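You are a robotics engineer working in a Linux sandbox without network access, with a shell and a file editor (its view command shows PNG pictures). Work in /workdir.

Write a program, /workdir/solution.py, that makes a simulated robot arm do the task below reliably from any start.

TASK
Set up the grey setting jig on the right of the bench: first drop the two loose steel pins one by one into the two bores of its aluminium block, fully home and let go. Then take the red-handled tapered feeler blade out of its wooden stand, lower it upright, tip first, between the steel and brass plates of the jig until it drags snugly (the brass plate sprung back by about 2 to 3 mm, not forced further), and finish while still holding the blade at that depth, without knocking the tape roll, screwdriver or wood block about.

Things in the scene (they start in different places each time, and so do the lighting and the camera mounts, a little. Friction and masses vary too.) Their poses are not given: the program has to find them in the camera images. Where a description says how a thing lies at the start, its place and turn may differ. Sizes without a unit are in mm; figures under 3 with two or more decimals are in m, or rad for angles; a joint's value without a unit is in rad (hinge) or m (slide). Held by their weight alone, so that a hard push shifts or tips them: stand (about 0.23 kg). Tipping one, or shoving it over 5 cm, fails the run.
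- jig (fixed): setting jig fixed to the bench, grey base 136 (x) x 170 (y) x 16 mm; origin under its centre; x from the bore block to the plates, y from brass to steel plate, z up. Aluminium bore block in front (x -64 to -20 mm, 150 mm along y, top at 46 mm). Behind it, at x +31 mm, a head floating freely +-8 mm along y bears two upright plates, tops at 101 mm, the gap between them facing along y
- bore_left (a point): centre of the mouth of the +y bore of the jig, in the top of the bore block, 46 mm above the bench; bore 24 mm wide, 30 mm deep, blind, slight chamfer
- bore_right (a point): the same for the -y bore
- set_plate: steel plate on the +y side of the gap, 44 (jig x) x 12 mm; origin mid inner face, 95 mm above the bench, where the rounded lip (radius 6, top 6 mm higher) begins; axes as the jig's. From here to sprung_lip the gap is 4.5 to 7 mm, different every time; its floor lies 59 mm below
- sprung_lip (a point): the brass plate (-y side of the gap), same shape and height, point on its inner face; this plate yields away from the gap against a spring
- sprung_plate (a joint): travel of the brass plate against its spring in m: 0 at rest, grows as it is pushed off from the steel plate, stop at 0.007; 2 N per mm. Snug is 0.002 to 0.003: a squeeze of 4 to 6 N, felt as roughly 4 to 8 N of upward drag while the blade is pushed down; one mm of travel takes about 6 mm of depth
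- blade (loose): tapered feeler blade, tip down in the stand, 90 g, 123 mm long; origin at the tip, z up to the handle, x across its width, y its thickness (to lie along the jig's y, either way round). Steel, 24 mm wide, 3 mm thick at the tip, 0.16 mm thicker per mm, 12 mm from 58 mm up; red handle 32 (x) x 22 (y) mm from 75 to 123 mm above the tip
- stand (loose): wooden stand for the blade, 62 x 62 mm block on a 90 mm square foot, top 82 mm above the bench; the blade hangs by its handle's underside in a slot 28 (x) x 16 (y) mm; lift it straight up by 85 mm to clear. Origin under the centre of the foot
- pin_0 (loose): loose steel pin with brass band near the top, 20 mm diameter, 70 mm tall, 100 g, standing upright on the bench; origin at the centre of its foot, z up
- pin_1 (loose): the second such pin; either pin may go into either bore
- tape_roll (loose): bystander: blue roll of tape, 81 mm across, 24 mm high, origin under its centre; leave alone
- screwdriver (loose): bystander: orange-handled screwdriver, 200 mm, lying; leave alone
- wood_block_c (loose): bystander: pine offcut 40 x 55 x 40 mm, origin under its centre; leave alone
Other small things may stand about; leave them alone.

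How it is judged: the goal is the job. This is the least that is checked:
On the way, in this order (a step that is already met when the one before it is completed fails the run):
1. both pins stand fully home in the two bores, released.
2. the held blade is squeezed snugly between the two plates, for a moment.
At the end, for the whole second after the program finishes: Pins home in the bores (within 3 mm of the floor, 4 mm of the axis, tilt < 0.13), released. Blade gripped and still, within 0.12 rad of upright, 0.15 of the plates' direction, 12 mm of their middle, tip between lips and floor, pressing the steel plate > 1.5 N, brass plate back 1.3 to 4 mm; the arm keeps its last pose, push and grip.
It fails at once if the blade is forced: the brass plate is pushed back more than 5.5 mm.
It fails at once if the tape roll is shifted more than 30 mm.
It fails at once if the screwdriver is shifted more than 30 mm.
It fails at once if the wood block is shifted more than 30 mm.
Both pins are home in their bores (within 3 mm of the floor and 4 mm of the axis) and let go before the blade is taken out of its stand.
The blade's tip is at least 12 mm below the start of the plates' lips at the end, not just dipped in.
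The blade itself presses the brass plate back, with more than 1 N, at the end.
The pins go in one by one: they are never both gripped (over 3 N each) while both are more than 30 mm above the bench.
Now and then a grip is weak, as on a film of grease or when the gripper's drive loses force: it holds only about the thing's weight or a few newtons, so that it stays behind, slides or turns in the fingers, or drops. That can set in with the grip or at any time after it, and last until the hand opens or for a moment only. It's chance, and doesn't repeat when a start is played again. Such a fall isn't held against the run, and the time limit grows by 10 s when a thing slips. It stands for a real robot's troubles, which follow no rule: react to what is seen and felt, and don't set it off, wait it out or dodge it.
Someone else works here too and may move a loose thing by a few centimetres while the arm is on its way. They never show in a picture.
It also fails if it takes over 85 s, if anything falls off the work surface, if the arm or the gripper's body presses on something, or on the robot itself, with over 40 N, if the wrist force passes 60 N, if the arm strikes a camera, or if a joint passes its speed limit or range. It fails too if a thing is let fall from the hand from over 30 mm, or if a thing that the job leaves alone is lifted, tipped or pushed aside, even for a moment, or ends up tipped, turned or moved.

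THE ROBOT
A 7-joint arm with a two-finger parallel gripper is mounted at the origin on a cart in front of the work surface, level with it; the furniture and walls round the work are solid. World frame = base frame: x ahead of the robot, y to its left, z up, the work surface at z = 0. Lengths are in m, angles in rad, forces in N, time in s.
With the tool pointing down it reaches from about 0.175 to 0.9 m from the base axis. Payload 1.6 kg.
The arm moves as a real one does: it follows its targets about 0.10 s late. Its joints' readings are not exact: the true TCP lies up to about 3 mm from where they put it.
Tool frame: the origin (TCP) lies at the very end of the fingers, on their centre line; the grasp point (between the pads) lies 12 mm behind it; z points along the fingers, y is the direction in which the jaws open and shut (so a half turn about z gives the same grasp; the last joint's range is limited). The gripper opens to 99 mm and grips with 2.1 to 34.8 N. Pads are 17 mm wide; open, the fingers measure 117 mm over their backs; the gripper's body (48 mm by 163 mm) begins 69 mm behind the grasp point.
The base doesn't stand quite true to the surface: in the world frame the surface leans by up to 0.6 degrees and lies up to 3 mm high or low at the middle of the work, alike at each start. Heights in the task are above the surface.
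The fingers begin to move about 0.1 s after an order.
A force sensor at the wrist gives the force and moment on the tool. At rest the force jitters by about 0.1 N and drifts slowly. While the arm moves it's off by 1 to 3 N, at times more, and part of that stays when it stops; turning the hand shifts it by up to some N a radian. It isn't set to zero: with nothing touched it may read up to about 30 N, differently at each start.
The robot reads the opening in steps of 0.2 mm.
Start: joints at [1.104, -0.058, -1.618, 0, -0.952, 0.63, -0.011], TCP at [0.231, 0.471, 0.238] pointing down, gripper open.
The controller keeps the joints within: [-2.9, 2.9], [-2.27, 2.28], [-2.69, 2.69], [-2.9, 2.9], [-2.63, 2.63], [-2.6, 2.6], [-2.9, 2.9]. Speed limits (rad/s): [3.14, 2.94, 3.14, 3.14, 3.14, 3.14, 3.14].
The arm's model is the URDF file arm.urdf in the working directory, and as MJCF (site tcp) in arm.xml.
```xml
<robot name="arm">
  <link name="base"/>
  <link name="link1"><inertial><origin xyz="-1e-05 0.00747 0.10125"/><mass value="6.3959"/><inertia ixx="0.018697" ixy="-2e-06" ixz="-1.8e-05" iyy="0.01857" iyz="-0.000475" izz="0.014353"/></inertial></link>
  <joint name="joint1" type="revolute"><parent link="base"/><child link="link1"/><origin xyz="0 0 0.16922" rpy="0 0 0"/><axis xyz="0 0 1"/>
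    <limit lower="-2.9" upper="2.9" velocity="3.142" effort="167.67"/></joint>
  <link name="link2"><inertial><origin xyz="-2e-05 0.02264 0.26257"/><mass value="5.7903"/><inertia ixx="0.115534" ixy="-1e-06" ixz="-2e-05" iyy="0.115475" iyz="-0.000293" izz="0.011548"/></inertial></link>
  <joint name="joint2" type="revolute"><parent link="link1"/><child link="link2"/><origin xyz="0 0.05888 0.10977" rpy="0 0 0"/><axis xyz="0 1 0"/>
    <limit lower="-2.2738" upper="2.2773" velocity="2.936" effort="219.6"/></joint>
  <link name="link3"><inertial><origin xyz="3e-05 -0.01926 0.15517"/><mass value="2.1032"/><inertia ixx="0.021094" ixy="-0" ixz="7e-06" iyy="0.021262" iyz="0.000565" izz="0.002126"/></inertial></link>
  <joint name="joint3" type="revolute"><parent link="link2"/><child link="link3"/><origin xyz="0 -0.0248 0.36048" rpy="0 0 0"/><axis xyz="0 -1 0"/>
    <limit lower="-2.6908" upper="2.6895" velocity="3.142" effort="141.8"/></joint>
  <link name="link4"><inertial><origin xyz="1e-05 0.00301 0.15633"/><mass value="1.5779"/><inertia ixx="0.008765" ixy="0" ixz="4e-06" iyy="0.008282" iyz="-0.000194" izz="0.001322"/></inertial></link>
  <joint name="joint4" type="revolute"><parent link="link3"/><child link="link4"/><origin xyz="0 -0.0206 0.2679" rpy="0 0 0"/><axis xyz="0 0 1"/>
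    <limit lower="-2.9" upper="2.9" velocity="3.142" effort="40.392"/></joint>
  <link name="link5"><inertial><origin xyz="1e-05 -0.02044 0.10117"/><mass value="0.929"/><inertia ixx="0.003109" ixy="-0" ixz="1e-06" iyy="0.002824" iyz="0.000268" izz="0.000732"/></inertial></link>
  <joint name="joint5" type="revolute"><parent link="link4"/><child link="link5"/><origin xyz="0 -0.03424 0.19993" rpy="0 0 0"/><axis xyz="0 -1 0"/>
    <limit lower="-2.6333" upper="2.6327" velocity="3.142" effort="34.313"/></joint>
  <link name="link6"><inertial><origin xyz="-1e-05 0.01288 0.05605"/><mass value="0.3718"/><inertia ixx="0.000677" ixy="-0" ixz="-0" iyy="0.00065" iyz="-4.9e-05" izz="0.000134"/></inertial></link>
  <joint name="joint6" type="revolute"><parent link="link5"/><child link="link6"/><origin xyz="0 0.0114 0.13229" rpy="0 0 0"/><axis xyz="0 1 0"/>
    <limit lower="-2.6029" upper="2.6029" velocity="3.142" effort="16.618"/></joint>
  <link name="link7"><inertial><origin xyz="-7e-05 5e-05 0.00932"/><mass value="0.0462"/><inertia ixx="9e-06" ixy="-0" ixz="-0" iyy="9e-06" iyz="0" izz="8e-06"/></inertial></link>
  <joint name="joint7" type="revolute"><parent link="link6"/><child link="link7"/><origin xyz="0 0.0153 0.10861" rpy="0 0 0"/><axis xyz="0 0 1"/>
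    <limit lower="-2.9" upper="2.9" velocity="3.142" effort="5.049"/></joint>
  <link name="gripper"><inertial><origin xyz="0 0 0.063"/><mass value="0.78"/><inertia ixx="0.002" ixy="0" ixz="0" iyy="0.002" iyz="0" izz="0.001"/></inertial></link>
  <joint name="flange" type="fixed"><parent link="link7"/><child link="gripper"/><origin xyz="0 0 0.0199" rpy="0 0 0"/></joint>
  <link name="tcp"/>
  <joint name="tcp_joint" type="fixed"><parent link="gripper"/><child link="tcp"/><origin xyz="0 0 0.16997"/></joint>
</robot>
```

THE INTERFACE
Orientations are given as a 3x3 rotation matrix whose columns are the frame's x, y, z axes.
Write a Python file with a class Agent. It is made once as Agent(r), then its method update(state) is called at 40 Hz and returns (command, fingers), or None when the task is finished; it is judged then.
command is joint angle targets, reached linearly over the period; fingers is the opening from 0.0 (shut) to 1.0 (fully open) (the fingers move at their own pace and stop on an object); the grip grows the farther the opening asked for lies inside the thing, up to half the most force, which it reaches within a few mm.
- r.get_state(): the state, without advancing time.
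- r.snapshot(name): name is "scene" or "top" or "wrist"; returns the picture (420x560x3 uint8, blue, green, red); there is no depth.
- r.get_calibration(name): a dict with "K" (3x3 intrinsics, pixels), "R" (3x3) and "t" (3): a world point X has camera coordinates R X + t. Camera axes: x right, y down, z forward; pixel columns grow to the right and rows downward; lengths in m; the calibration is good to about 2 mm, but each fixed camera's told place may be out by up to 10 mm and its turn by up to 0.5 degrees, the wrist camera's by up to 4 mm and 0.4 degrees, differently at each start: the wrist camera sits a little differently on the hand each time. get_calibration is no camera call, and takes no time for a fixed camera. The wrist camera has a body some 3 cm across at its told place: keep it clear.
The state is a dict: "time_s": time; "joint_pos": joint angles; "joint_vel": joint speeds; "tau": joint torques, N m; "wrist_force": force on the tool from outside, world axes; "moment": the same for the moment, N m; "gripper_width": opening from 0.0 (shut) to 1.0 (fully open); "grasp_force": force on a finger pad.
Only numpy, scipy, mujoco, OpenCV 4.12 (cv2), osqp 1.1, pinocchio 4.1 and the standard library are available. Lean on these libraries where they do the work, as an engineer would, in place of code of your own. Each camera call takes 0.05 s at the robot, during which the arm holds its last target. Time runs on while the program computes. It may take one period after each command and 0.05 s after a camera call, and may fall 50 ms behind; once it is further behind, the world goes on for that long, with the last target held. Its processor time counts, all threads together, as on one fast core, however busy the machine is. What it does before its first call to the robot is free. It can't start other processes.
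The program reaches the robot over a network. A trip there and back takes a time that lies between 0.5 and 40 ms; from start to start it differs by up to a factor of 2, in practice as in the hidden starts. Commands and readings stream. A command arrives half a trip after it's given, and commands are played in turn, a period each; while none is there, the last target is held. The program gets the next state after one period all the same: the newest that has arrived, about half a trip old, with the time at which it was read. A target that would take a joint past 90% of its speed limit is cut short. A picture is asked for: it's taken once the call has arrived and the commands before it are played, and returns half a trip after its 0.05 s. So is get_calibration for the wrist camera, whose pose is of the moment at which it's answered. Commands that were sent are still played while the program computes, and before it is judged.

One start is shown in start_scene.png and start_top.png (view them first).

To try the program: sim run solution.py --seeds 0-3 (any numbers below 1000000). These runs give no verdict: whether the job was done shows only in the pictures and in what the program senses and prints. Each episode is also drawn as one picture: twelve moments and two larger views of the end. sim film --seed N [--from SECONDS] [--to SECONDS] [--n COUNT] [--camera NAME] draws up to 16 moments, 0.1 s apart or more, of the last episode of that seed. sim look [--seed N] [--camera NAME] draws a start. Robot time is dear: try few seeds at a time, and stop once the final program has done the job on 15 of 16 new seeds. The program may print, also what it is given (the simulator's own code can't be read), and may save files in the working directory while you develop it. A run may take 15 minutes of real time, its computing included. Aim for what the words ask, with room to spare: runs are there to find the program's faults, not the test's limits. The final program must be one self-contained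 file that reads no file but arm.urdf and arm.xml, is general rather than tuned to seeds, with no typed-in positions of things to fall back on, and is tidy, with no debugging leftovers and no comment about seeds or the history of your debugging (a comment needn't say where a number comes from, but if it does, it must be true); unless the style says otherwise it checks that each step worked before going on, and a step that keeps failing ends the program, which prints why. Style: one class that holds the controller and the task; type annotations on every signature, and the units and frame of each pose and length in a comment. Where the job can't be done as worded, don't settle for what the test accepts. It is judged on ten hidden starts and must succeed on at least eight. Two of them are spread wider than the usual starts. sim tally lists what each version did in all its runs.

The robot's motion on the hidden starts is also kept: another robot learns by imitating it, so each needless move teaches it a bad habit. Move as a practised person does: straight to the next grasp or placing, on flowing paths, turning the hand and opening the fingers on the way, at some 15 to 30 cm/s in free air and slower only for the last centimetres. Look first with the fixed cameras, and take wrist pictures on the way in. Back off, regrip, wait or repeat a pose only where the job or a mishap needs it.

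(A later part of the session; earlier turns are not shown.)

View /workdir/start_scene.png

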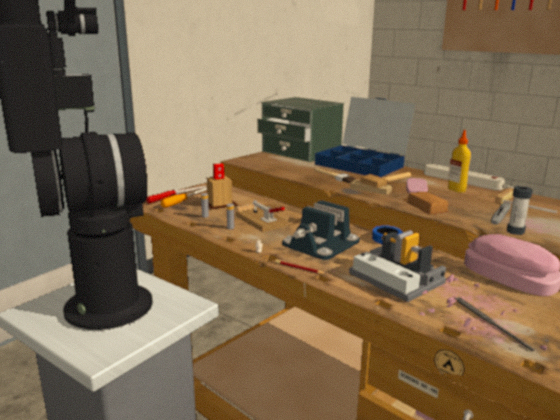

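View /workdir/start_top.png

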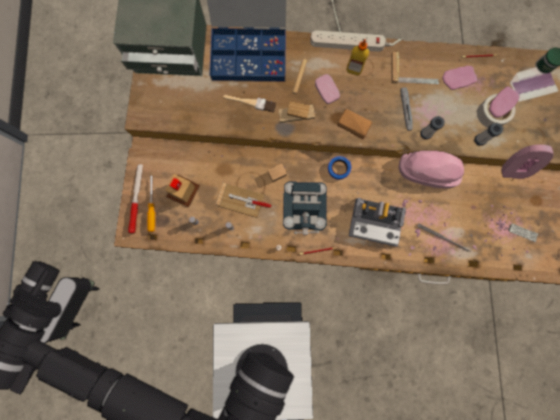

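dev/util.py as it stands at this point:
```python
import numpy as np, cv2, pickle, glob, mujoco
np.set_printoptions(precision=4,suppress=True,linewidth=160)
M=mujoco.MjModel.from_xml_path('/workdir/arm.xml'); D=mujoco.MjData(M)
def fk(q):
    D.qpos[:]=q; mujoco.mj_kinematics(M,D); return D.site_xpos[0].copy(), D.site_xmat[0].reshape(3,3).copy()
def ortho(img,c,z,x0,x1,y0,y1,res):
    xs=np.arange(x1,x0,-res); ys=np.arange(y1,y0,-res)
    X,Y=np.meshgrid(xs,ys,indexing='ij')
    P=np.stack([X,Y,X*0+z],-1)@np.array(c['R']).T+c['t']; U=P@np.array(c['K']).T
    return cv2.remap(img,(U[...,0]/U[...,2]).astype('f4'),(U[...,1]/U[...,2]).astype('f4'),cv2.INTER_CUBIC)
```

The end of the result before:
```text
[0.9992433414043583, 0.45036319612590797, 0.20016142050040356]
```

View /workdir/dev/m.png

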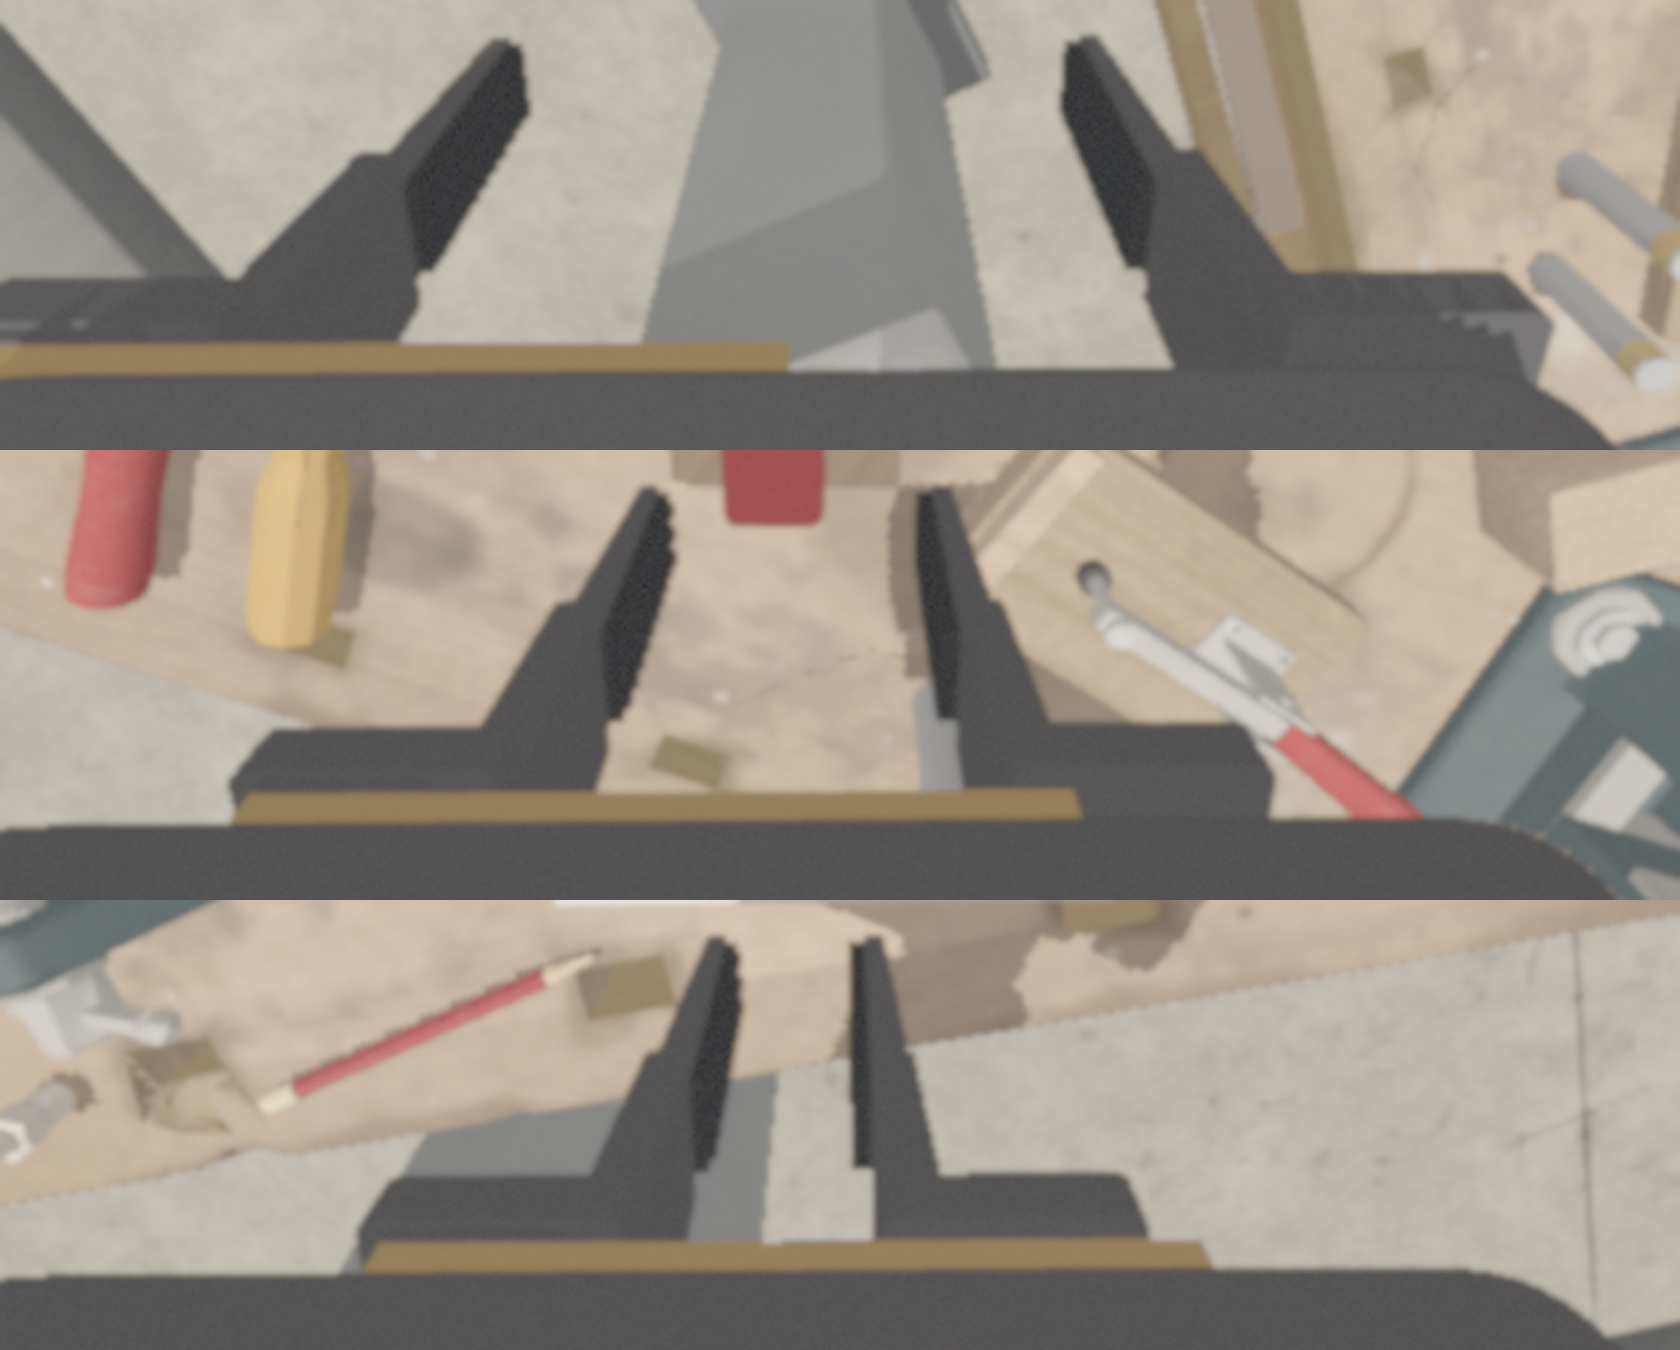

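```bash
cd /workdir; cat > dev/handfit.py <<'E'
import sys; sys.path.insert(0,'/workdir/dev')
from util import *
from scipy.spatial.transform import Rotation as Rot
from scipy.optimize import least_squares
log,pics=pickle.load(open('dev/data/explore0.pkl','rb')); K=pics[0]['c']['K']
c0=np.array([-0.08268454,-0.00925239,-0.1503679]); R0=Rot.from_rotvec([-0.24525141,0.24425116,-1.55691527]).as_matrix()
V=[(pickle.load(open(f,'rb'))['wrist'][0],.99924,i) for i,f in enumerate(sorted(glob.glob('dev/data/start*')))]; N=len(V)
o=[p for p in pics if p['tag']!='mv']; V+=[(o[i]['im'],o[i]['s'][1]['gripper_width'],0) for i in (5,6,7,8)]
def tri(L,R):
    n=lambda p:np.linalg.inv(K)@[(p[0]-1)/3,(p[1]-1)/3+250,1]
    return n(L),n(R)
def pt(L,R,d):
    a,b=tri(L,R); A=c0+R0@a*d; B=c0+R0@b*d; return [(A[0]+B[0])/2,abs(A[1]-B[1])/2-.0495,(A[2]+B[2])/2]
tip=pt((497,41),(1096,37),.163); si=pt((388,155),(1178,150),.126); so=pt((357,156),(1198,150),.124); cd=pt((238,279),(1290,272),.099); ce=pt((30,281),(1503,272),.095)
pa=pt((529,110),(1062,105),.166); pb=pt((432,268),(1128,266),.127); t2=pt((510,40),(1083,37),.163)
b=pt((820,370),(1130,370),.08)
S0=np.array([[tip,si],[so,cd],[cd,ce],[pb,pa],[t2,tip],[si,so],[[b[0],-.03,b[2]],[b[0],-.008,b[2]]]])
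print(S0*1000)
NP=[14,14,8,14,2,2,6]
def pts(S,w):
    P=[];Q=[];sg=[]
    for i,(a,b) in enumerate(S):
        u=(np.linspace(.12,.88,NP[i]) if NP[i]>2 else np.array([.4,.6]))[:,None]; p=a+(b-a)*u; q=p+(b-a)*.01
        if i==6: P.append(p);Q.append(q);sg+=[1]*len(u); continue
        for s in (1,-1):
            f=lambda p:(p+[0,w*.0495,0])*[1,s,1]
            P.append(f(p));Q.append(f(q));sg+=[s]*len(u)
    return np.vstack(P),np.vstack(Q),np.array(sg)
def proj(P,v):
    X=(P-c0-v[:3])@(Rot.from_rotvec(v[3:]).as_matrix()@R0)@K.T; return X[:,:2]/X[:,2:]
def meas(im,S,w,v,r):
    P,Q,sg=pts(S,w); u=proj(P,v); t=proj(Q,v)-u; t/=np.linalg.norm(t,axis=1,keepdims=True); n=np.c_[-t[:,1],t[:,0]]*sg[:,None]
    s=np.arange(-r-1,r+1.01,.5); U=(u[:,None]+n[:,None]*s[:,None]).astype('f4')
    g=im.astype('f4').mean(2); g=g if r<4 else np.minimum(g,65)
    pr=cv2.remap(g,U[...,0],U[...,1],cv2.INTER_CUBIC,borderMode=1); G=pr[:,2:]-pr[:,:-2]; k=G[:,1:-1].argmax(1)+1; i=np.arange(len(k))
    a,b_,c=G[i,k-1],G[i,k],G[i,k+1]; d=s[k+1]+.5*np.clip(.5*(a-c)/(a-2*b_+c-1e-9),-1,1)
    return u+n*d[:,None],n,(b_>6)&(u[:,0]>3)
def unpack(x):
    S=x[:42].reshape(7,2,3).copy()
    for i in (2,4,5,6): S[i,1,[0,2]]=S[i,0,[0,2]]
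    return S,x[42:].reshape(N,6)
x=np.r_[S0.ravel(),np.zeros(6*N)]; sig=np.r_[[.002]*3,[.003]*3]
for r in (22,16,10,6,3,2,2):
    S,C=unpack(x); Ms=[meas(im,S,w,C[i],r) for im,w,i in V]
    if r>8:
        for (im,w,i),(u,n,ok) in list(zip(V,Ms))[:N]:
            C[i]=least_squares(lambda v:np.r_[((proj(pts(S,w)[0],v)-u)*n).sum(1)*ok,v/sig],C[i],loss='soft_l1',x_scale=.001).x
        continue
    def res(x):
        S,C=unpack(x); PP={w:pts(S,w)[0] for w in set(v[1] for v in V)}
        e=np.concatenate([((proj(PP[w],C[i])-u)*n).sum(1)*ok/.25 for (im,w,i),(u,n,ok) in zip(V,Ms)])
        e=np.sign(e)*np.sqrt(4*np.log1p(e**2/4))
        return np.r_[e,(C/sig).ravel(),(x[:42]-S0.ravel())/.006,(S[4,1]-S[0,0])/.001,(S[5,0]-S[0,1])/.001]
    s=least_squares(res,x,x_scale=.001,max_nfev=12); x=s.x; print(r,np.median(abs(s.fun))*.25)
S,C=unpack(x); print(np.round(S*1000,2).tolist()); print(np.c_[C[:,:3]*1000,np.degrees(C[:,3:])].round(2)); print(C.mean(0),C.std(0))
E
time python3 dev/handfit.py
```

```text
[[[ -5.5442   5.294   -3.9815]
  [ -7.7775   6.3619 -42.1365]]

 [[ -8.9003   9.0243 -43.8763]
  [-10.8209   8.9479 -69.5238]]

 [[-10.8209   8.9479 -69.5238]
  [-13.623   29.0316 -72.8228]]

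 [[  8.3512   0.1057 -46.2856]
  [  8.0228   0.1539  -5.2033]]

 [[ -5.6312   2.9156  -3.9534]
  [ -5.5442   5.294   -3.9815]]

 [[ -7.7775   6.3619 -42.1365]
  [ -8.9003   9.0243 -43.8763]]

 [[-16.5352 -30.     -87.6309]
  [-16.5352  -8.     -87.6309]]]
6 0.18022267335806189
3 0.06104657133706361
2 0.180363627417024
2 0.17170263569349806
[[[-7.14, 5.97, -0.15], [-6.97, 8.62, -41.66]], [[-11.31, 8.19, -37.47], [-11.48, 9.96, -68.44]], [[-14.56, 11.17, -70.92], [-14.56, 43.88, -70.92]], [[6.27, 1.79, -24.84], [17.33, -5.01, -63.43]], [[-6.03, -0.53, -0.02], [-6.03, 5.83, -0.02]], [[-10.09, 8.45, -41.88], [-10.09, 5.06, -41.88]], [[-17.83, -41.33, -86.6], [-17.83, -10.74, -86.6]]]
[[-1.65  0.39  0.67  0.39  0.01  0.08]
 [-0.88 -4.31  0.12  0.12 -0.06  0.2 ]
 [-2.83 -0.86 -0.92 -0.08  0.15 -0.2 ]
 [ 1.13 -0.99  0.96  0.21 -0.18  0.02]
 [ 1.4  -1.9  -4.08  0.03 -0.13  0.3 ]
 [ 3.62 -0.98 -2.73 -0.12 -0.24  0.03]
 [ 0.62 -0.47  2.31  0.1  -0.08  0.2 ]
 [ 0.59 -2.62 -0.04  0.09 -0.14  0.13]
 [-0.21 -3.3   0.29 -0.2  -0.13 -0.09]
 [-0.16 -0.11  0.98 -0.06  0.37 -0.01]
 [-1.82 -3.74 -2.36  0.25 -0.03  0.13]
 [-2.79 -0.65 -1.77 -0.17  0.02 -0.09]
 [ 1.72 -1.39  1.78  0.12  0.05 -0.12]
 [-0.04  0.02  1.57 -0.2   0.26 -0.04]
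 [-1.6  -0.42  0.36  0.13  0.21  0.02]
 [ 1.68 -4.73  1.56  0.19 -0.21 -0.04]
 [-1.47 -2.29  1.73 -0.07  0.   -0.08]
 [ 2.7  -2.07  1.83 -0.09  0.1  -0.27]]
[ 0.     -0.0017  0.0001  0.0006 -0.      0.0002] [0.0018 0.0015 0.0018 0.0029 0.0028 0.0025]

real	0m9.232s
user	0m26.149s
sys	0m0.142s
```

```bash
cd /workdir; cat >> dev/handfit.py <<'E'
out=[]
for k in (0,N+1,N+3):
    im,w,i=V[k]; u,n,ok=Ms[k]; p=proj(pts(S,w)[0],C[i]); print(np.round(((p-u)*n).sum(1)*ok,1))
    z=cv2.resize((255*(im[250:400]/255.)**.5).astype('u1'),None,fx=3,fy=3,interpolation=cv2.INTER_CUBIC)
    for a,b,c in zip(p,u,ok):
        cv2.circle(z,(int(a[0]*3+1.5),int((a[1]-250)*3+1.5)),1,(0,0,255),-1)
        if c: cv2.circle(z,(int(b[0]*3+1.5),int((b[1]-250)*3+1.5)),3,(0,255,0),1)
    out.append(z)
cv2.imwrite('dev/m.png',np.vstack(out))
E
python3 dev/handfit.py | tail -18
```

View /workdir/dev/m.png

```text
 [-0.04  0.02  1.57 -0.2   0.26 -0.04]
 [-1.6  -0.42  0.36  0.13  0.21  0.02]
 [ 1.68 -4.73  1.56  0.19 -0.21 -0.04]
 [-1.47 -2.29  1.73 -0.07  0.   -0.08]
 [ 2.7  -2.07  1.83 -0.09  0.1  -0.27]]
[ 0.     -0.0017  0.0001  0.0006 -0.      0.0002] [0.0018 0.0015 0.0018 0.0029 0.0028 0.0025]
[ 0.  -0.3 -0.3 -0.2  0.2  0.   0.1 -0.3  0.1  0.4 -0.1 -0.2 -0.4  0.1 -0.1 -0.3 -0.1 -0.3  0.1 -0.  -0.5 -0.2  0.2 -0.1 -0.   0.1 -0.   0.1  0.7  0.6  0.5
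  0.2  0.2  0.5  0.2 -0.   0.4 -0.1  0.3 -0.2 -0.3 -0.  -0.4 -0.4 -0.4 -0.7 -0.4 -0.2 -0.6 -0.6 -0.3 -0.1 -0.3 -0.3 -0.4 -0.1  0.   0.   0.  -0.1 -0.2 -0.1
 -0.3 -0.2  0.  -0.2  0.3  0.3  0.3  0.1  0.2  0.2 -0.  -0.  -0.   0.3 -0.4  0.8  1.1  1.2  0.6  0.9  0.7  0.2  0.3  0.5 -1.4 -1.1  0.1 -0.6  0.2  0.1 -0.1
  0.  -0.3 -0.5 -0.2 -0.3 -0.6 -0.4  1.9  0.3  0.3 -0.  -0.1 -0.1  0.2  0.2 -0.1 -0.2 -0.1 -0.   0.3  0.4]
[ 0.2  0.1 -0.  -0.1  0.1  0.2 -0.1  0.2 -0.   0.   0.1  0.   0.3  0.1 -0.6 -0.5 -0.7 -0.4 -0.  -0.2 -0.4  0.   0.1 -0.3  0.1  0.4  0.4  0.2  0.3  0.4  0.2
  0.1  0.2 -0.1  0.4  0.1  0.3  0.1  0.3  0.   0.3  0.3  0.1  0.   0.1  0.3  0.4  0.2 -0.7 -0.8 -0.2  0.1 -0.2 -0.1 -0.2 -0.1  0.1  0.1  0.1 -0.   0.3  0.
  0.4  0.6 -0.2 -0.1 -0.1  0.1  0.3  0.1  0.2  0.2 -1.5 -1.3 -0.   0.2  0.5  0.8  1.1  0.7  0.4  0.3  0.5  0.5  0.1  0.5 -1.5 -0.2  0.   0.1  0.  -0.1 -0.4
 -0.1  0.1 -0.2 -0.2 -0.1  0.2  0.1 -0.1 -0.5 -0.3 -0.2 -0.1 -0.1 -0.   0.  -0.3 -0.5 -0.4 -0.5 -0.1 -0.1]
[ 0.1  0.2  0.1 -0.1  0.   0.2 -0.   0.2  0.1  0.3  0.4  0.1  0.2  0.4  0.1  0.2 -0.1 -0.4  0.1 -0.2 -0.1 -0.4 -0.2 -0.2 -0.1 -0.2 -0.2 -0.2  0.3  0.3  0.2
  0.  -0.1  0.5  0.2  0.  -0.3  0.2  0.6 -0.  -0.1  0.2 -0.1  0.2  0.   0.1 -0.1  0.4  0.3  0.4  0.1  0.2 -0.   0.3  0.4  0.1 -0.2 -0.2 -0.4 -0.1 -0.1 -0.1
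 -0.2 -0.2  0.7 -0.3 -0.2 -0.2 -0.1 -0.1 -0.1 -0.1 -1.6 -1.3 -1.   0.2  0.3  0.4  0.5  0.3  0.2  0.3  0.3  0.   0.3  0.6 -1.5 -0.2  0.   0.3  0.5  0.8  0.7
  0.3 -0.2 -0.   0.1  0.4  0.6  0.7 -0.3 -0.4 -0.2 -0.2  0.1  0.2  1.1  1.1 -0.1  0.4 -0.   0.   0.3  0.2]
```

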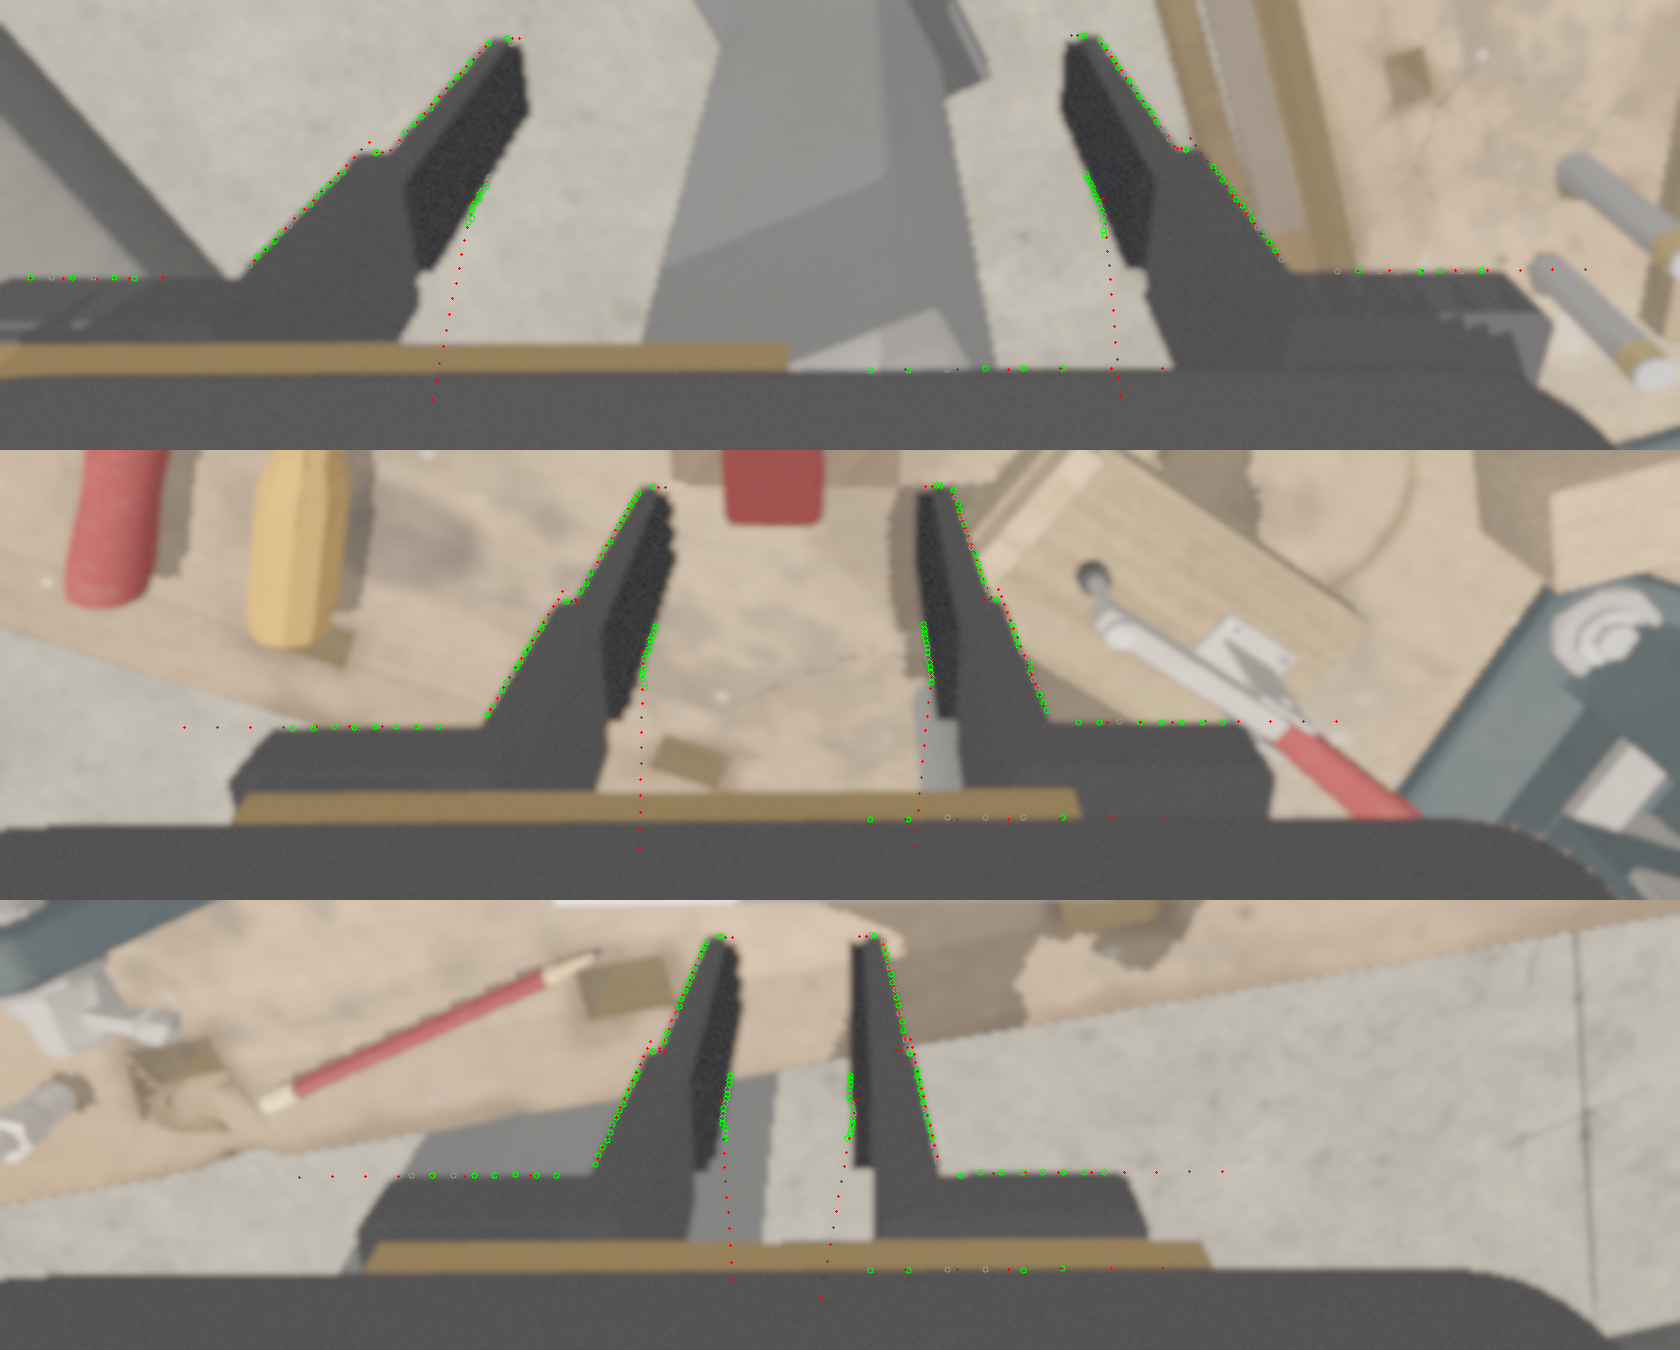

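```bash
cd /workdir; python3 - <<'E'
s=open('dev/handfit.py').read()
s=s.replace("    for i in (2,4,5,6): S[i,1,[0,2]]=S[i,0,[0,2]]\n","""    for i in (2,4,5,6): S[i,1,[0,2]]=S[i,0,[0,2]]; S[i,:,1]=S0[i,:,1]
    S[0,:,2]=-.001,-.042; S[1,:,2]=-.043,-.068; S[3,:,2]=-.044,-.002; S[5,:,1]=.0088,.0105; S[2,:,1]=.013,.031; S[4,:,1]=.003,.0055
    S[3,1,:2]=S[3,0,:2]
""")
s=s.replace("PP={w:pts(S,w)[0] for w in set(v[1] for v in V)}","""PP={w:pts(S,w) for w in set(v[1] for v in V)}
        def dist(w,c,u):
            a=proj(PP[w][0],c); t=proj(PP[w][1],c)-a; t/=np.linalg.norm(t,axis=1,keepdims=True); return (a-u)[:,0]*t[:,1]-(a-u)[:,1]*t[:,0]""")
s=s.replace("((proj(PP[w],C[i])-u)*n).sum(1)*ok/.25","dist(w,C[i],u)*ok/.25")
s=s.replace("(C/sig).ravel(),(x[:42]-S0.ravel())/.006,(S[4,1]-S[0,0])/.001,(S[5,0]-S[0,1])/.001]","((C-C.mean(0))/sig).ravel(),(x[:42]-S0.ravel())/.01,S[4,0,2]/.0001,(C[0,0]+.0049)/.0001,(C[0,4]-.0057)/.0003]")
s=s.replace("(22,16,10,6,3,2,2)","(22,16,10,6,4,3,2,2,2)")
open('dev/handfit.py','w').write(s)
E
python3 dev/handfit.py | tail -n +21
```

```text
6 0.17958653044946463
4 0.14886076228818598
3 0.16586658871813695
2 0.16545127253244477
2 0.1743350498856371
2 0.17346481465412675
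[[[-8.94, 5.95, -1.0], [-9.32, 8.48, -42.0]], [[-14.28, 7.64, -43.0], [-14.12, 9.79, -68.0]], [[-18.89, 13.0, -78.39], [-18.89, 31.0, -78.39]], [[4.44, -0.15, -44.0], [4.44, -0.15, -2.0]], [[-4.02, 3.0, 0.0], [-4.02, 5.5, 0.0]], [[-3.69, 8.8, -45.28], [-3.69, 10.5, -45.28]], [[-22.79, -30.0, -94.26], [-22.79, -8.0, -94.26]]]
[[-4.9   0.5  -4.68  0.42  0.34  0.04]
 [-4.32 -3.34 -5.17  0.39  0.35 -0.04]
 [-5.95  0.21 -6.22  0.16  0.42 -0.52]
 [-2.49  0.3  -4.3   0.55  0.33 -0.29]
 [-2.46 -0.67 -9.21  0.36  0.46  0.01]
 [-0.24 -0.18 -7.73  0.1   0.41 -0.2 ]
 [-2.77  0.82 -3.    0.45  0.33 -0.12]
 [-2.73 -1.81 -5.24  0.3   0.24 -0.08]
 [-3.52 -2.39 -5.03  0.03  0.21 -0.33]
 [-3.15  0.89 -4.35  0.2   0.58 -0.24]
 [-5.16 -3.14 -7.56  0.42  0.35 -0.02]
 [-6.21 -0.05 -6.99 -0.01  0.45 -0.26]
 [-1.73 -0.25 -3.5   0.44  0.48 -0.4 ]
 [-3.31  1.17 -3.71  0.08  0.61 -0.33]
 [-4.9   0.35 -4.9   0.34  0.58 -0.17]
 [-1.63 -4.37 -3.69  0.29  0.16 -0.12]
 [-4.8  -1.51 -3.63  0.14  0.36 -0.28]
 [-0.96 -1.26 -3.36  0.11  0.64 -0.48]]
[-0.0034 -0.0008 -0.0051  0.0046  0.0071 -0.0037] [0.0017 0.0016 0.0017 0.0028 0.0023 0.0028]
[ 1.6 -0.1 -0.3 -0.4 -0.5  0.2 -0.  -0.1 -0.1 -0.4  0.1  0.2  0.1 -0.3  1.5 -0.4 -0.4 -0.4 -0.5 -0.3 -0.2 -0.5 -0.3 -0.3 -0.  -0.1 -0.2 -0.1 -0.  -0.   2.3
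  0.3 -0.1  0.2  0.5  0.3  0.1  0.5  0.1  0.4  0.   0.3  0.   0.   2.4 -0.4 -1.  -0.9 -0.8 -0.5 -0.6 -0.1 -0.4 -0.5 -0.5 -0.3 -0.1 -0.  -0.1 -0.2 -0.3 -0.1
 -0.2 -0.2  0.2  0.3  0.3  0.4  0.1  0.1  0.1  0.6  0.5  0.4  0.6  0.3  0.2  0.2 -0.1  0.5  0.   0.1  0.4 -0.3  1.1  1.5 -0.2 -0.4 -0.1 -0.5 -0.2 -0.2 -0.2
 -0.4 -0.2 -0.2 -0.2 -0.   0.8  1.8 -0.2  0.1 -0.  -0.  -0.   0.  -0.  -0.  -0.1 -0.1 -0.1 -0.1  0.3  0.4]
[ 0.5  0.3  0.2  0.   0.1  0.3  0.1  0.2  0.3  0.1  0.3  0.3 -0.1  0.   2.5 -0.9 -0.4 -0.6 -0.4 -0.  -0.2 -0.1 -0.3  0.2  0.1  0.2  0.4  0.5  0.   0.   1.8
  0.   0.  -0.3  0.1 -0.3 -0.   0.1  0.2  0.2  0.5  0.3  2.4  2.4  1.4  0.7 -0.1 -0.2 -0.1 -0.1  0.   0.   0.1 -0.1 -1.9  0.1  0.1  0.  -0.1  0.1  0.2  0.5
  0.5  1.  -0.  -0.2  0.1  0.1  0.2  0.2  0.1  1.1  0.3  0.3  0.3  0.   0.1  0.3  0.4  0.4  0.4  0.4  0.2  0.   0.6  1.5 -0.3  0.4 -0.  -0.1 -0.  -0.1  0.1
  0.2  0.1  0.1  0.   0.2  0.5  0.6  0.1 -0.  -2.2 -2.5 -0.  -0.   0.   0.  -0.2 -0.1 -0.  -0.4  0.  -0.3]
[ 1.   0.4  0.3  0.2  0.1  0.3  0.3  0.1  0.   0.1  0.5  0.3  0.4  0.2  1.5  0.3  0.4  0.2  0.1 -0.   0.1  0.  -0.2 -0.1 -0.2  0.1  0.2  0.3  2.4  2.4  2.4
  0.1 -0.3 -0.1  0.1  0.1  0.   0.1 -0.4  0.4 -0.1  0.1  0.8  0.7  1.4  1.2 -0.4 -0.3 -0.4  0.2  0.   0.1  0.1  0.5  0.5  0.5 -0.4 -0.2  0.  -0.2 -0.1 -0.2
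 -0.2  1.3 -0.3 -0.2 -0.2 -0.1 -0.1 -0.2 -0.   2.   0.2  0.1  0.3  0.2  0.4  0.2  0.5  0.3  0.3  0.4  0.3  0.2  0.5  1.5  1.2  0.2  0.2  0.4  0.4  0.4  0.3
  0.3  0.4 -0.2 -0.1  0.7  0.8  0.8 -0.1 -2.3 -2.2 -2.2  0.   0.  -0.  -0.2 -0.2 -0.1 -0.1 -0.1 -0.1  0. ]
```

```bash
cd /workdir; python3 - <<'E'
s=open('dev/handfit.py').read()
s=s.replace("S[0,:,2]=-.001,-.042; S[1,:,2]=-.043,-.068; S[3,:,2]=-.044,-.002; S[5,:,1]=.0088,.0105;","S[0,:,2]=0,-.040; S[1,1,2]=-.067; S[3,:,2]=-.044,-.004; S[5,:,1]=.0055,.0075; S[4,:,0]=S[0,0,0]; S[4,:,2]=0; S[5,:,0]=S[1,0,0]; S[5,:,2]=S[1,0,2];")
s=s.replace("(C[0,0]+.0049)/.0001","(C[0,0]+.003)/.0001")
open('dev/handfit.py','w').write(s)
E
python3 dev/handfit.py | tail -n +26
```

```text
2 0.177825215978111
[[[-7.24, 6.32, 0.0], [-7.58, 8.66, -40.0]], [[-12.24, 8.46, -42.89], [-12.4, 9.9, -67.0]], [[-16.7, 13.0, -71.31], [-16.7, 31.0, -71.31]], [[6.13, -0.24, -44.0], [6.13, -0.24, -4.0]], [[-7.24, 3.0, 0.0], [-7.24, 5.5, 0.0]], [[-12.24, 5.5, -42.89], [-12.24, 7.5, -42.89]], [[-20.22, -30.0, -86.9], [-20.22, -8.0, -86.9]]]
[[-3.    0.51  2.02  0.43  0.32  0.04]
 [-2.19 -3.27  1.47  0.42  0.21 -0.05]
 [-4.24 -0.05  0.5   0.11  0.5  -0.44]
 [-0.29 -0.12  2.39  0.46  0.18 -0.2 ]
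 [-0.06 -0.97 -2.59  0.28  0.21  0.07]
 [ 1.78 -0.05 -1.17  0.12  0.3  -0.22]
 [-0.86  0.74  3.66  0.43  0.29 -0.09]
 [-0.82 -2.15  1.41  0.23  0.21  0.01]
 [-1.83 -2.68  1.73 -0.02  0.31 -0.26]
 [-1.34  0.57  2.29  0.13  0.59 -0.16]
 [-3.36 -3.06 -0.92  0.42  0.36 -0.05]
 [-4.16 -0.15 -0.3  -0.03  0.37 -0.23]
 [ 0.32 -0.52  3.19  0.39  0.39 -0.33]
 [-1.24  0.81  2.9   0.    0.49 -0.24]
 [-2.84  0.55  1.65  0.39  0.44 -0.21]
 [ 0.57 -4.3   2.94  0.3  -0.01 -0.14]
 [-2.58 -1.55  2.99  0.14  0.18 -0.27]
 [ 1.47 -1.39  3.24  0.11  0.35 -0.44]]
[-0.0014 -0.0009  0.0015  0.0042  0.0055 -0.0031] [0.0018 0.0015 0.0017 0.0029 0.0024 0.0025]
[-0.3 -0.3 -0.3  0.4  0.1 -0.2 -0.1 -0.   0.2  0.  -0.2 -0.1  0.2  0.  -0.4 -0.1 -0.5 -0.1 -0.  -0.5 -0.1 -0.1 -0.3 -0.5 -0.2  0.1 -0.5 -0.3  0.3  0.3  0.3
  0.4  0.5  0.1  0.2  0.2 -0.   0.  -0.  -0.2 -0.2 -0.1 -0.5 -0.6 -0.9 -0.3 -0.5 -0.6 -0.2 -0.3 -0.6 -0.4 -0.6 -0.5 -0.3 -0.1 -0.1 -0.  -0.1 -0.1 -0.2 -0.2
 -0.2 -0.2  0.2  0.2  0.2  0.3  0.1  0.1  0.1  0.2  0.3  0.4  0.6  0.5  0.1  0.4  0.   0.1  0.3  0.2  0.5 -0.3  0.2  0.4 -0.2 -0.1 -0.2 -0.1 -0.3 -0.2 -0.6
 -0.3 -0.3 -0.2 -0.1 -0.2  0.  -0.3  0.6  0.5  0.3  0.3 -0.  -0.   0.1  0.2 -0.1 -0.1 -0.2 -0.2  0.3  0.3]
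[ 0.3  0.3  0.1  0.1  0.3  0.2  0.1  0.3  0.1  0.1  0.3  0.2  0.4  0.3 -0.4 -0.6 -0.3  0.1 -0.  -0.3  0.2 -0.1  0.   0.3  0.3  0.3  0.3  0.2 -0.3  0.1  0.4
  0.1  0.   0.4  0.1  0.4  0.2  0.2  0.2  0.1  0.5 -0.   0.1  0.1  0.1  0.   0.3  0.4 -0.1 -1.1 -0.1 -0.1 -0.3 -0.  -0.2 -0.3  0.1  0.  -0.   0.2  0.   0.2
  0.6  0.5 -0.1 -0.3  0.1  0.2  0.1  0.2  0.2  0.5  0.9  0.4  0.6  0.4  0.3  0.5  0.3  0.5  0.3  0.5  0.3  0.4  0.5  0.5  0.2 -0.1  0.2 -0.1  0.6  0.2  0.
  0.2  0.3  0.1  0.2  0.   0.3 -0.1 -0.  -0.1 -0.   0.1 -0.2 -0.1 -1.5 -0.2 -0.5 -0.3 -0.2 -0.3  0.  -0.3]
[ 0.4  0.4  0.2  0.1  0.4  0.3  0.1  0.4  0.5  0.4  0.5  0.2  0.3  0.3  0.4  0.1 -0.1  0.4  0.   0.  -0.3 -0.2 -0.2  0.1  0.   0.   0.2  0.7  0.1  0.2  0.2
  0.2 -0.  -0.1  0.5 -0.1 -0.1 -0.1  0.  -0.2 -0.2  0.   0.1 -0.   0.4  0.1  0.2  0.   0.4  0.3  0.3  0.3  0.1  0.4  0.3  0.2 -0.2 -0.2  0.  -0.1 -0.1 -0.2
 -0.1  0.6 -0.2 -0.2 -0.1 -0.1 -0.1 -0.1 -0.1  1.3  0.5  0.1  0.4  0.3  0.1  0.3  0.2  0.4  0.2  0.5  0.4  0.4  0.4  0.3  1.3  1.3  1.4  1.4  0.4  0.3  0.7
  0.7  0.6  0.4  0.4  0.3  0.1 -0.  -0.  -0.   0.1  0.1 -1.6 -0.5 -0.   0.  -0.1  0.   0.1 -0.  -0.   0. ]
```

```bash
cd /workdir; cat > dev/geo.py <<'E'
import sys; sys.path.insert(0,'/workdir/dev')
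from util import *
from scipy.spatial.transform import Rotation as Rot
log,pics=pickle.load(open('dev/data/explore0.pkl','rb')); K=pics[0]['c']['K']
c0=np.array([-0.08268454,-0.00925239,-0.1503679])+[-.003,.0005,.002]; R0=Rot.from_rotvec(np.radians([.43,.32,.04])).as_matrix()@Rot.from_rotvec([-0.24525141,0.24425116,-1.55691527]).as_matrix()
o=[p for p in pics if p['tag']!='mv']
def cal(i):
    x,R=fk(o[i]['s'][1]['joint_pos']); c=x+R@c0; Rc=(R@R0).T; return dict(K=K,R=Rc,t=-Rc@c),c
def tri(*obs):
    A=0;b=0
    for i,u,v in obs:
        C,c=cal(i); d=C['R'].T@np.linalg.inv(K)@[u,v,1]; d/=np.linalg.norm(d); P=np.eye(3)-np.outer(d,d); A=A+P; b=b+P@c
    return np.linalg.solve(A,b)
L=tri((7,226.5,207),(8,191,226.5),(10,301,144.5),(11,67,168.5),(13,258,241)); R=tri((7,342.5,206),(8,364,224.5),(10,460.5,143.5),(11,223.5,167.5),(12,275,264),(13,202,108))
print(L,R,np.linalg.norm(L-R))
print('vice jaw',tri((7,113,131),(10,143,62),(8,19,114)))
print('clamp handle end',tri((1,538,220),(2,449,122),(3,532,298)))
c=(L+R)/2; y=(L-R); y[2]=0; y/=np.linalg.norm(y); x=np.array([y[1],-y[0],0]); out=[]
for i in (8,10,11,15):
    C,_=cal(i); Rj=np.c_[x,y,[0,0,1]]; C2=dict(K=K,R=C['R']@Rj,t=C['R']@c+C['t'])
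    im=ortho(o[i]['im'],C2,0,-.03,.03,-.09,.09,.0002)
    for yy in (-75,-66,-45,45,66,75): cv2.line(im,(450-yy*5,0),(450-yy*5,300),(0,0,255))
    for xx in (-22,0,22): cv2.line(im,(0,150-xx*5),(900,150-xx*5),(0,0,255))
    for yy in (-45,45): cv2.circle(im,(450-yy*5,150),60,(0,255,0))
    out.append(im)
cv2.imwrite('dev/m.png',np.vstack([np.hstack(out[:2]),np.hstack(out[2:])]))
E
python3 dev/geo.py
```

View /workdir/dev/m.png

```text
[ 0.4525 -0.2953  0.0457] [ 0.4428 -0.4108  0.1122] 0.13365391886925498
vice jaw [ 0.5683 -0.1759 -0.0103]
clamp handle end [ 0.5326 -0.0399  0.0727]
```

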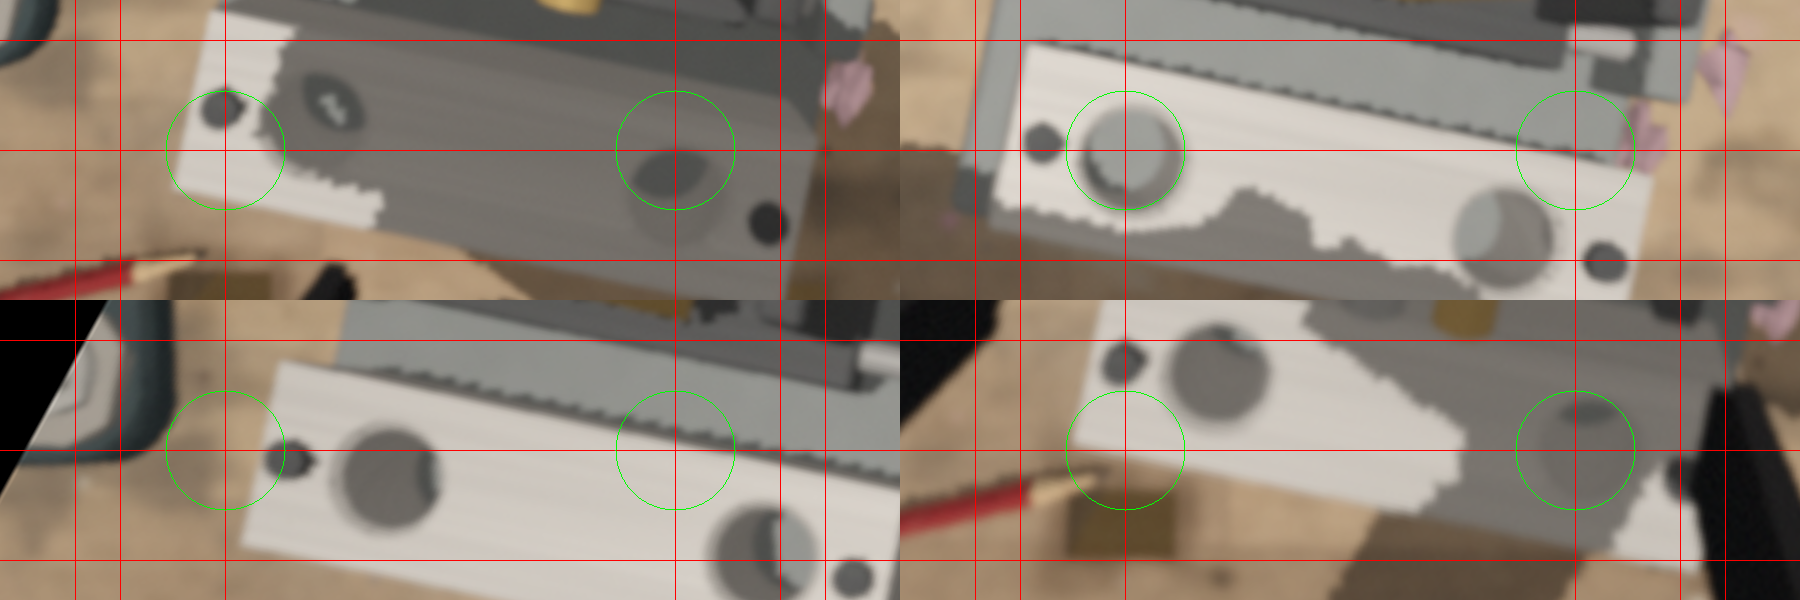

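```bash
cd /workdir; sed -i 's/,(12,275,264),(13,202,108))/,(12,275,264),(13,202,108)) if 0 else tri((7,342.5,206),(8,364,224.5),(10,460.5,143.5),(11,223.5,167.5),(12,275,264))/; s/,(13,258,241))/,(12,201,149))/' dev/geo.py; sed -i "s/^print(L,R.*/print(L,R,np.linalg.norm(L-R),len(o),[[np.round((lambda X:X[:2]\/X[2])(K@(cal(i)[0]['R']@P+cal(i)[0]['t']))).tolist() for P in (L,R)] for i in range(7,16)])/" dev/geo.py; python3 dev/geo.py
```

View /workdir/dev/m.png

```text
[ 0.4495 -0.2952  0.045 ] [ 0.4109 -0.4228  0.0413] 0.1334109301013581 16 [[[227.0, 208.0], [343.0, 206.0]], [[193.0, 227.0], [365.0, 224.0]], [[247.0, 224.0], [418.0, 221.0]], [[304.0, 145.0], [461.0, 143.0]], [[66.0, 170.0], [223.0, 168.0]], [[201.0, 144.0], [273.0, 264.0]], [[269.0, 244.0], [323.0, 108.0]], [[219.0, 267.0], [343.0, 264.0]], [[211.0, 288.0], [352.0, 284.0]]]
vice jaw [ 0.5683 -0.1759 -0.0103]
clamp handle end [ 0.5326 -0.0399  0.0727]
```

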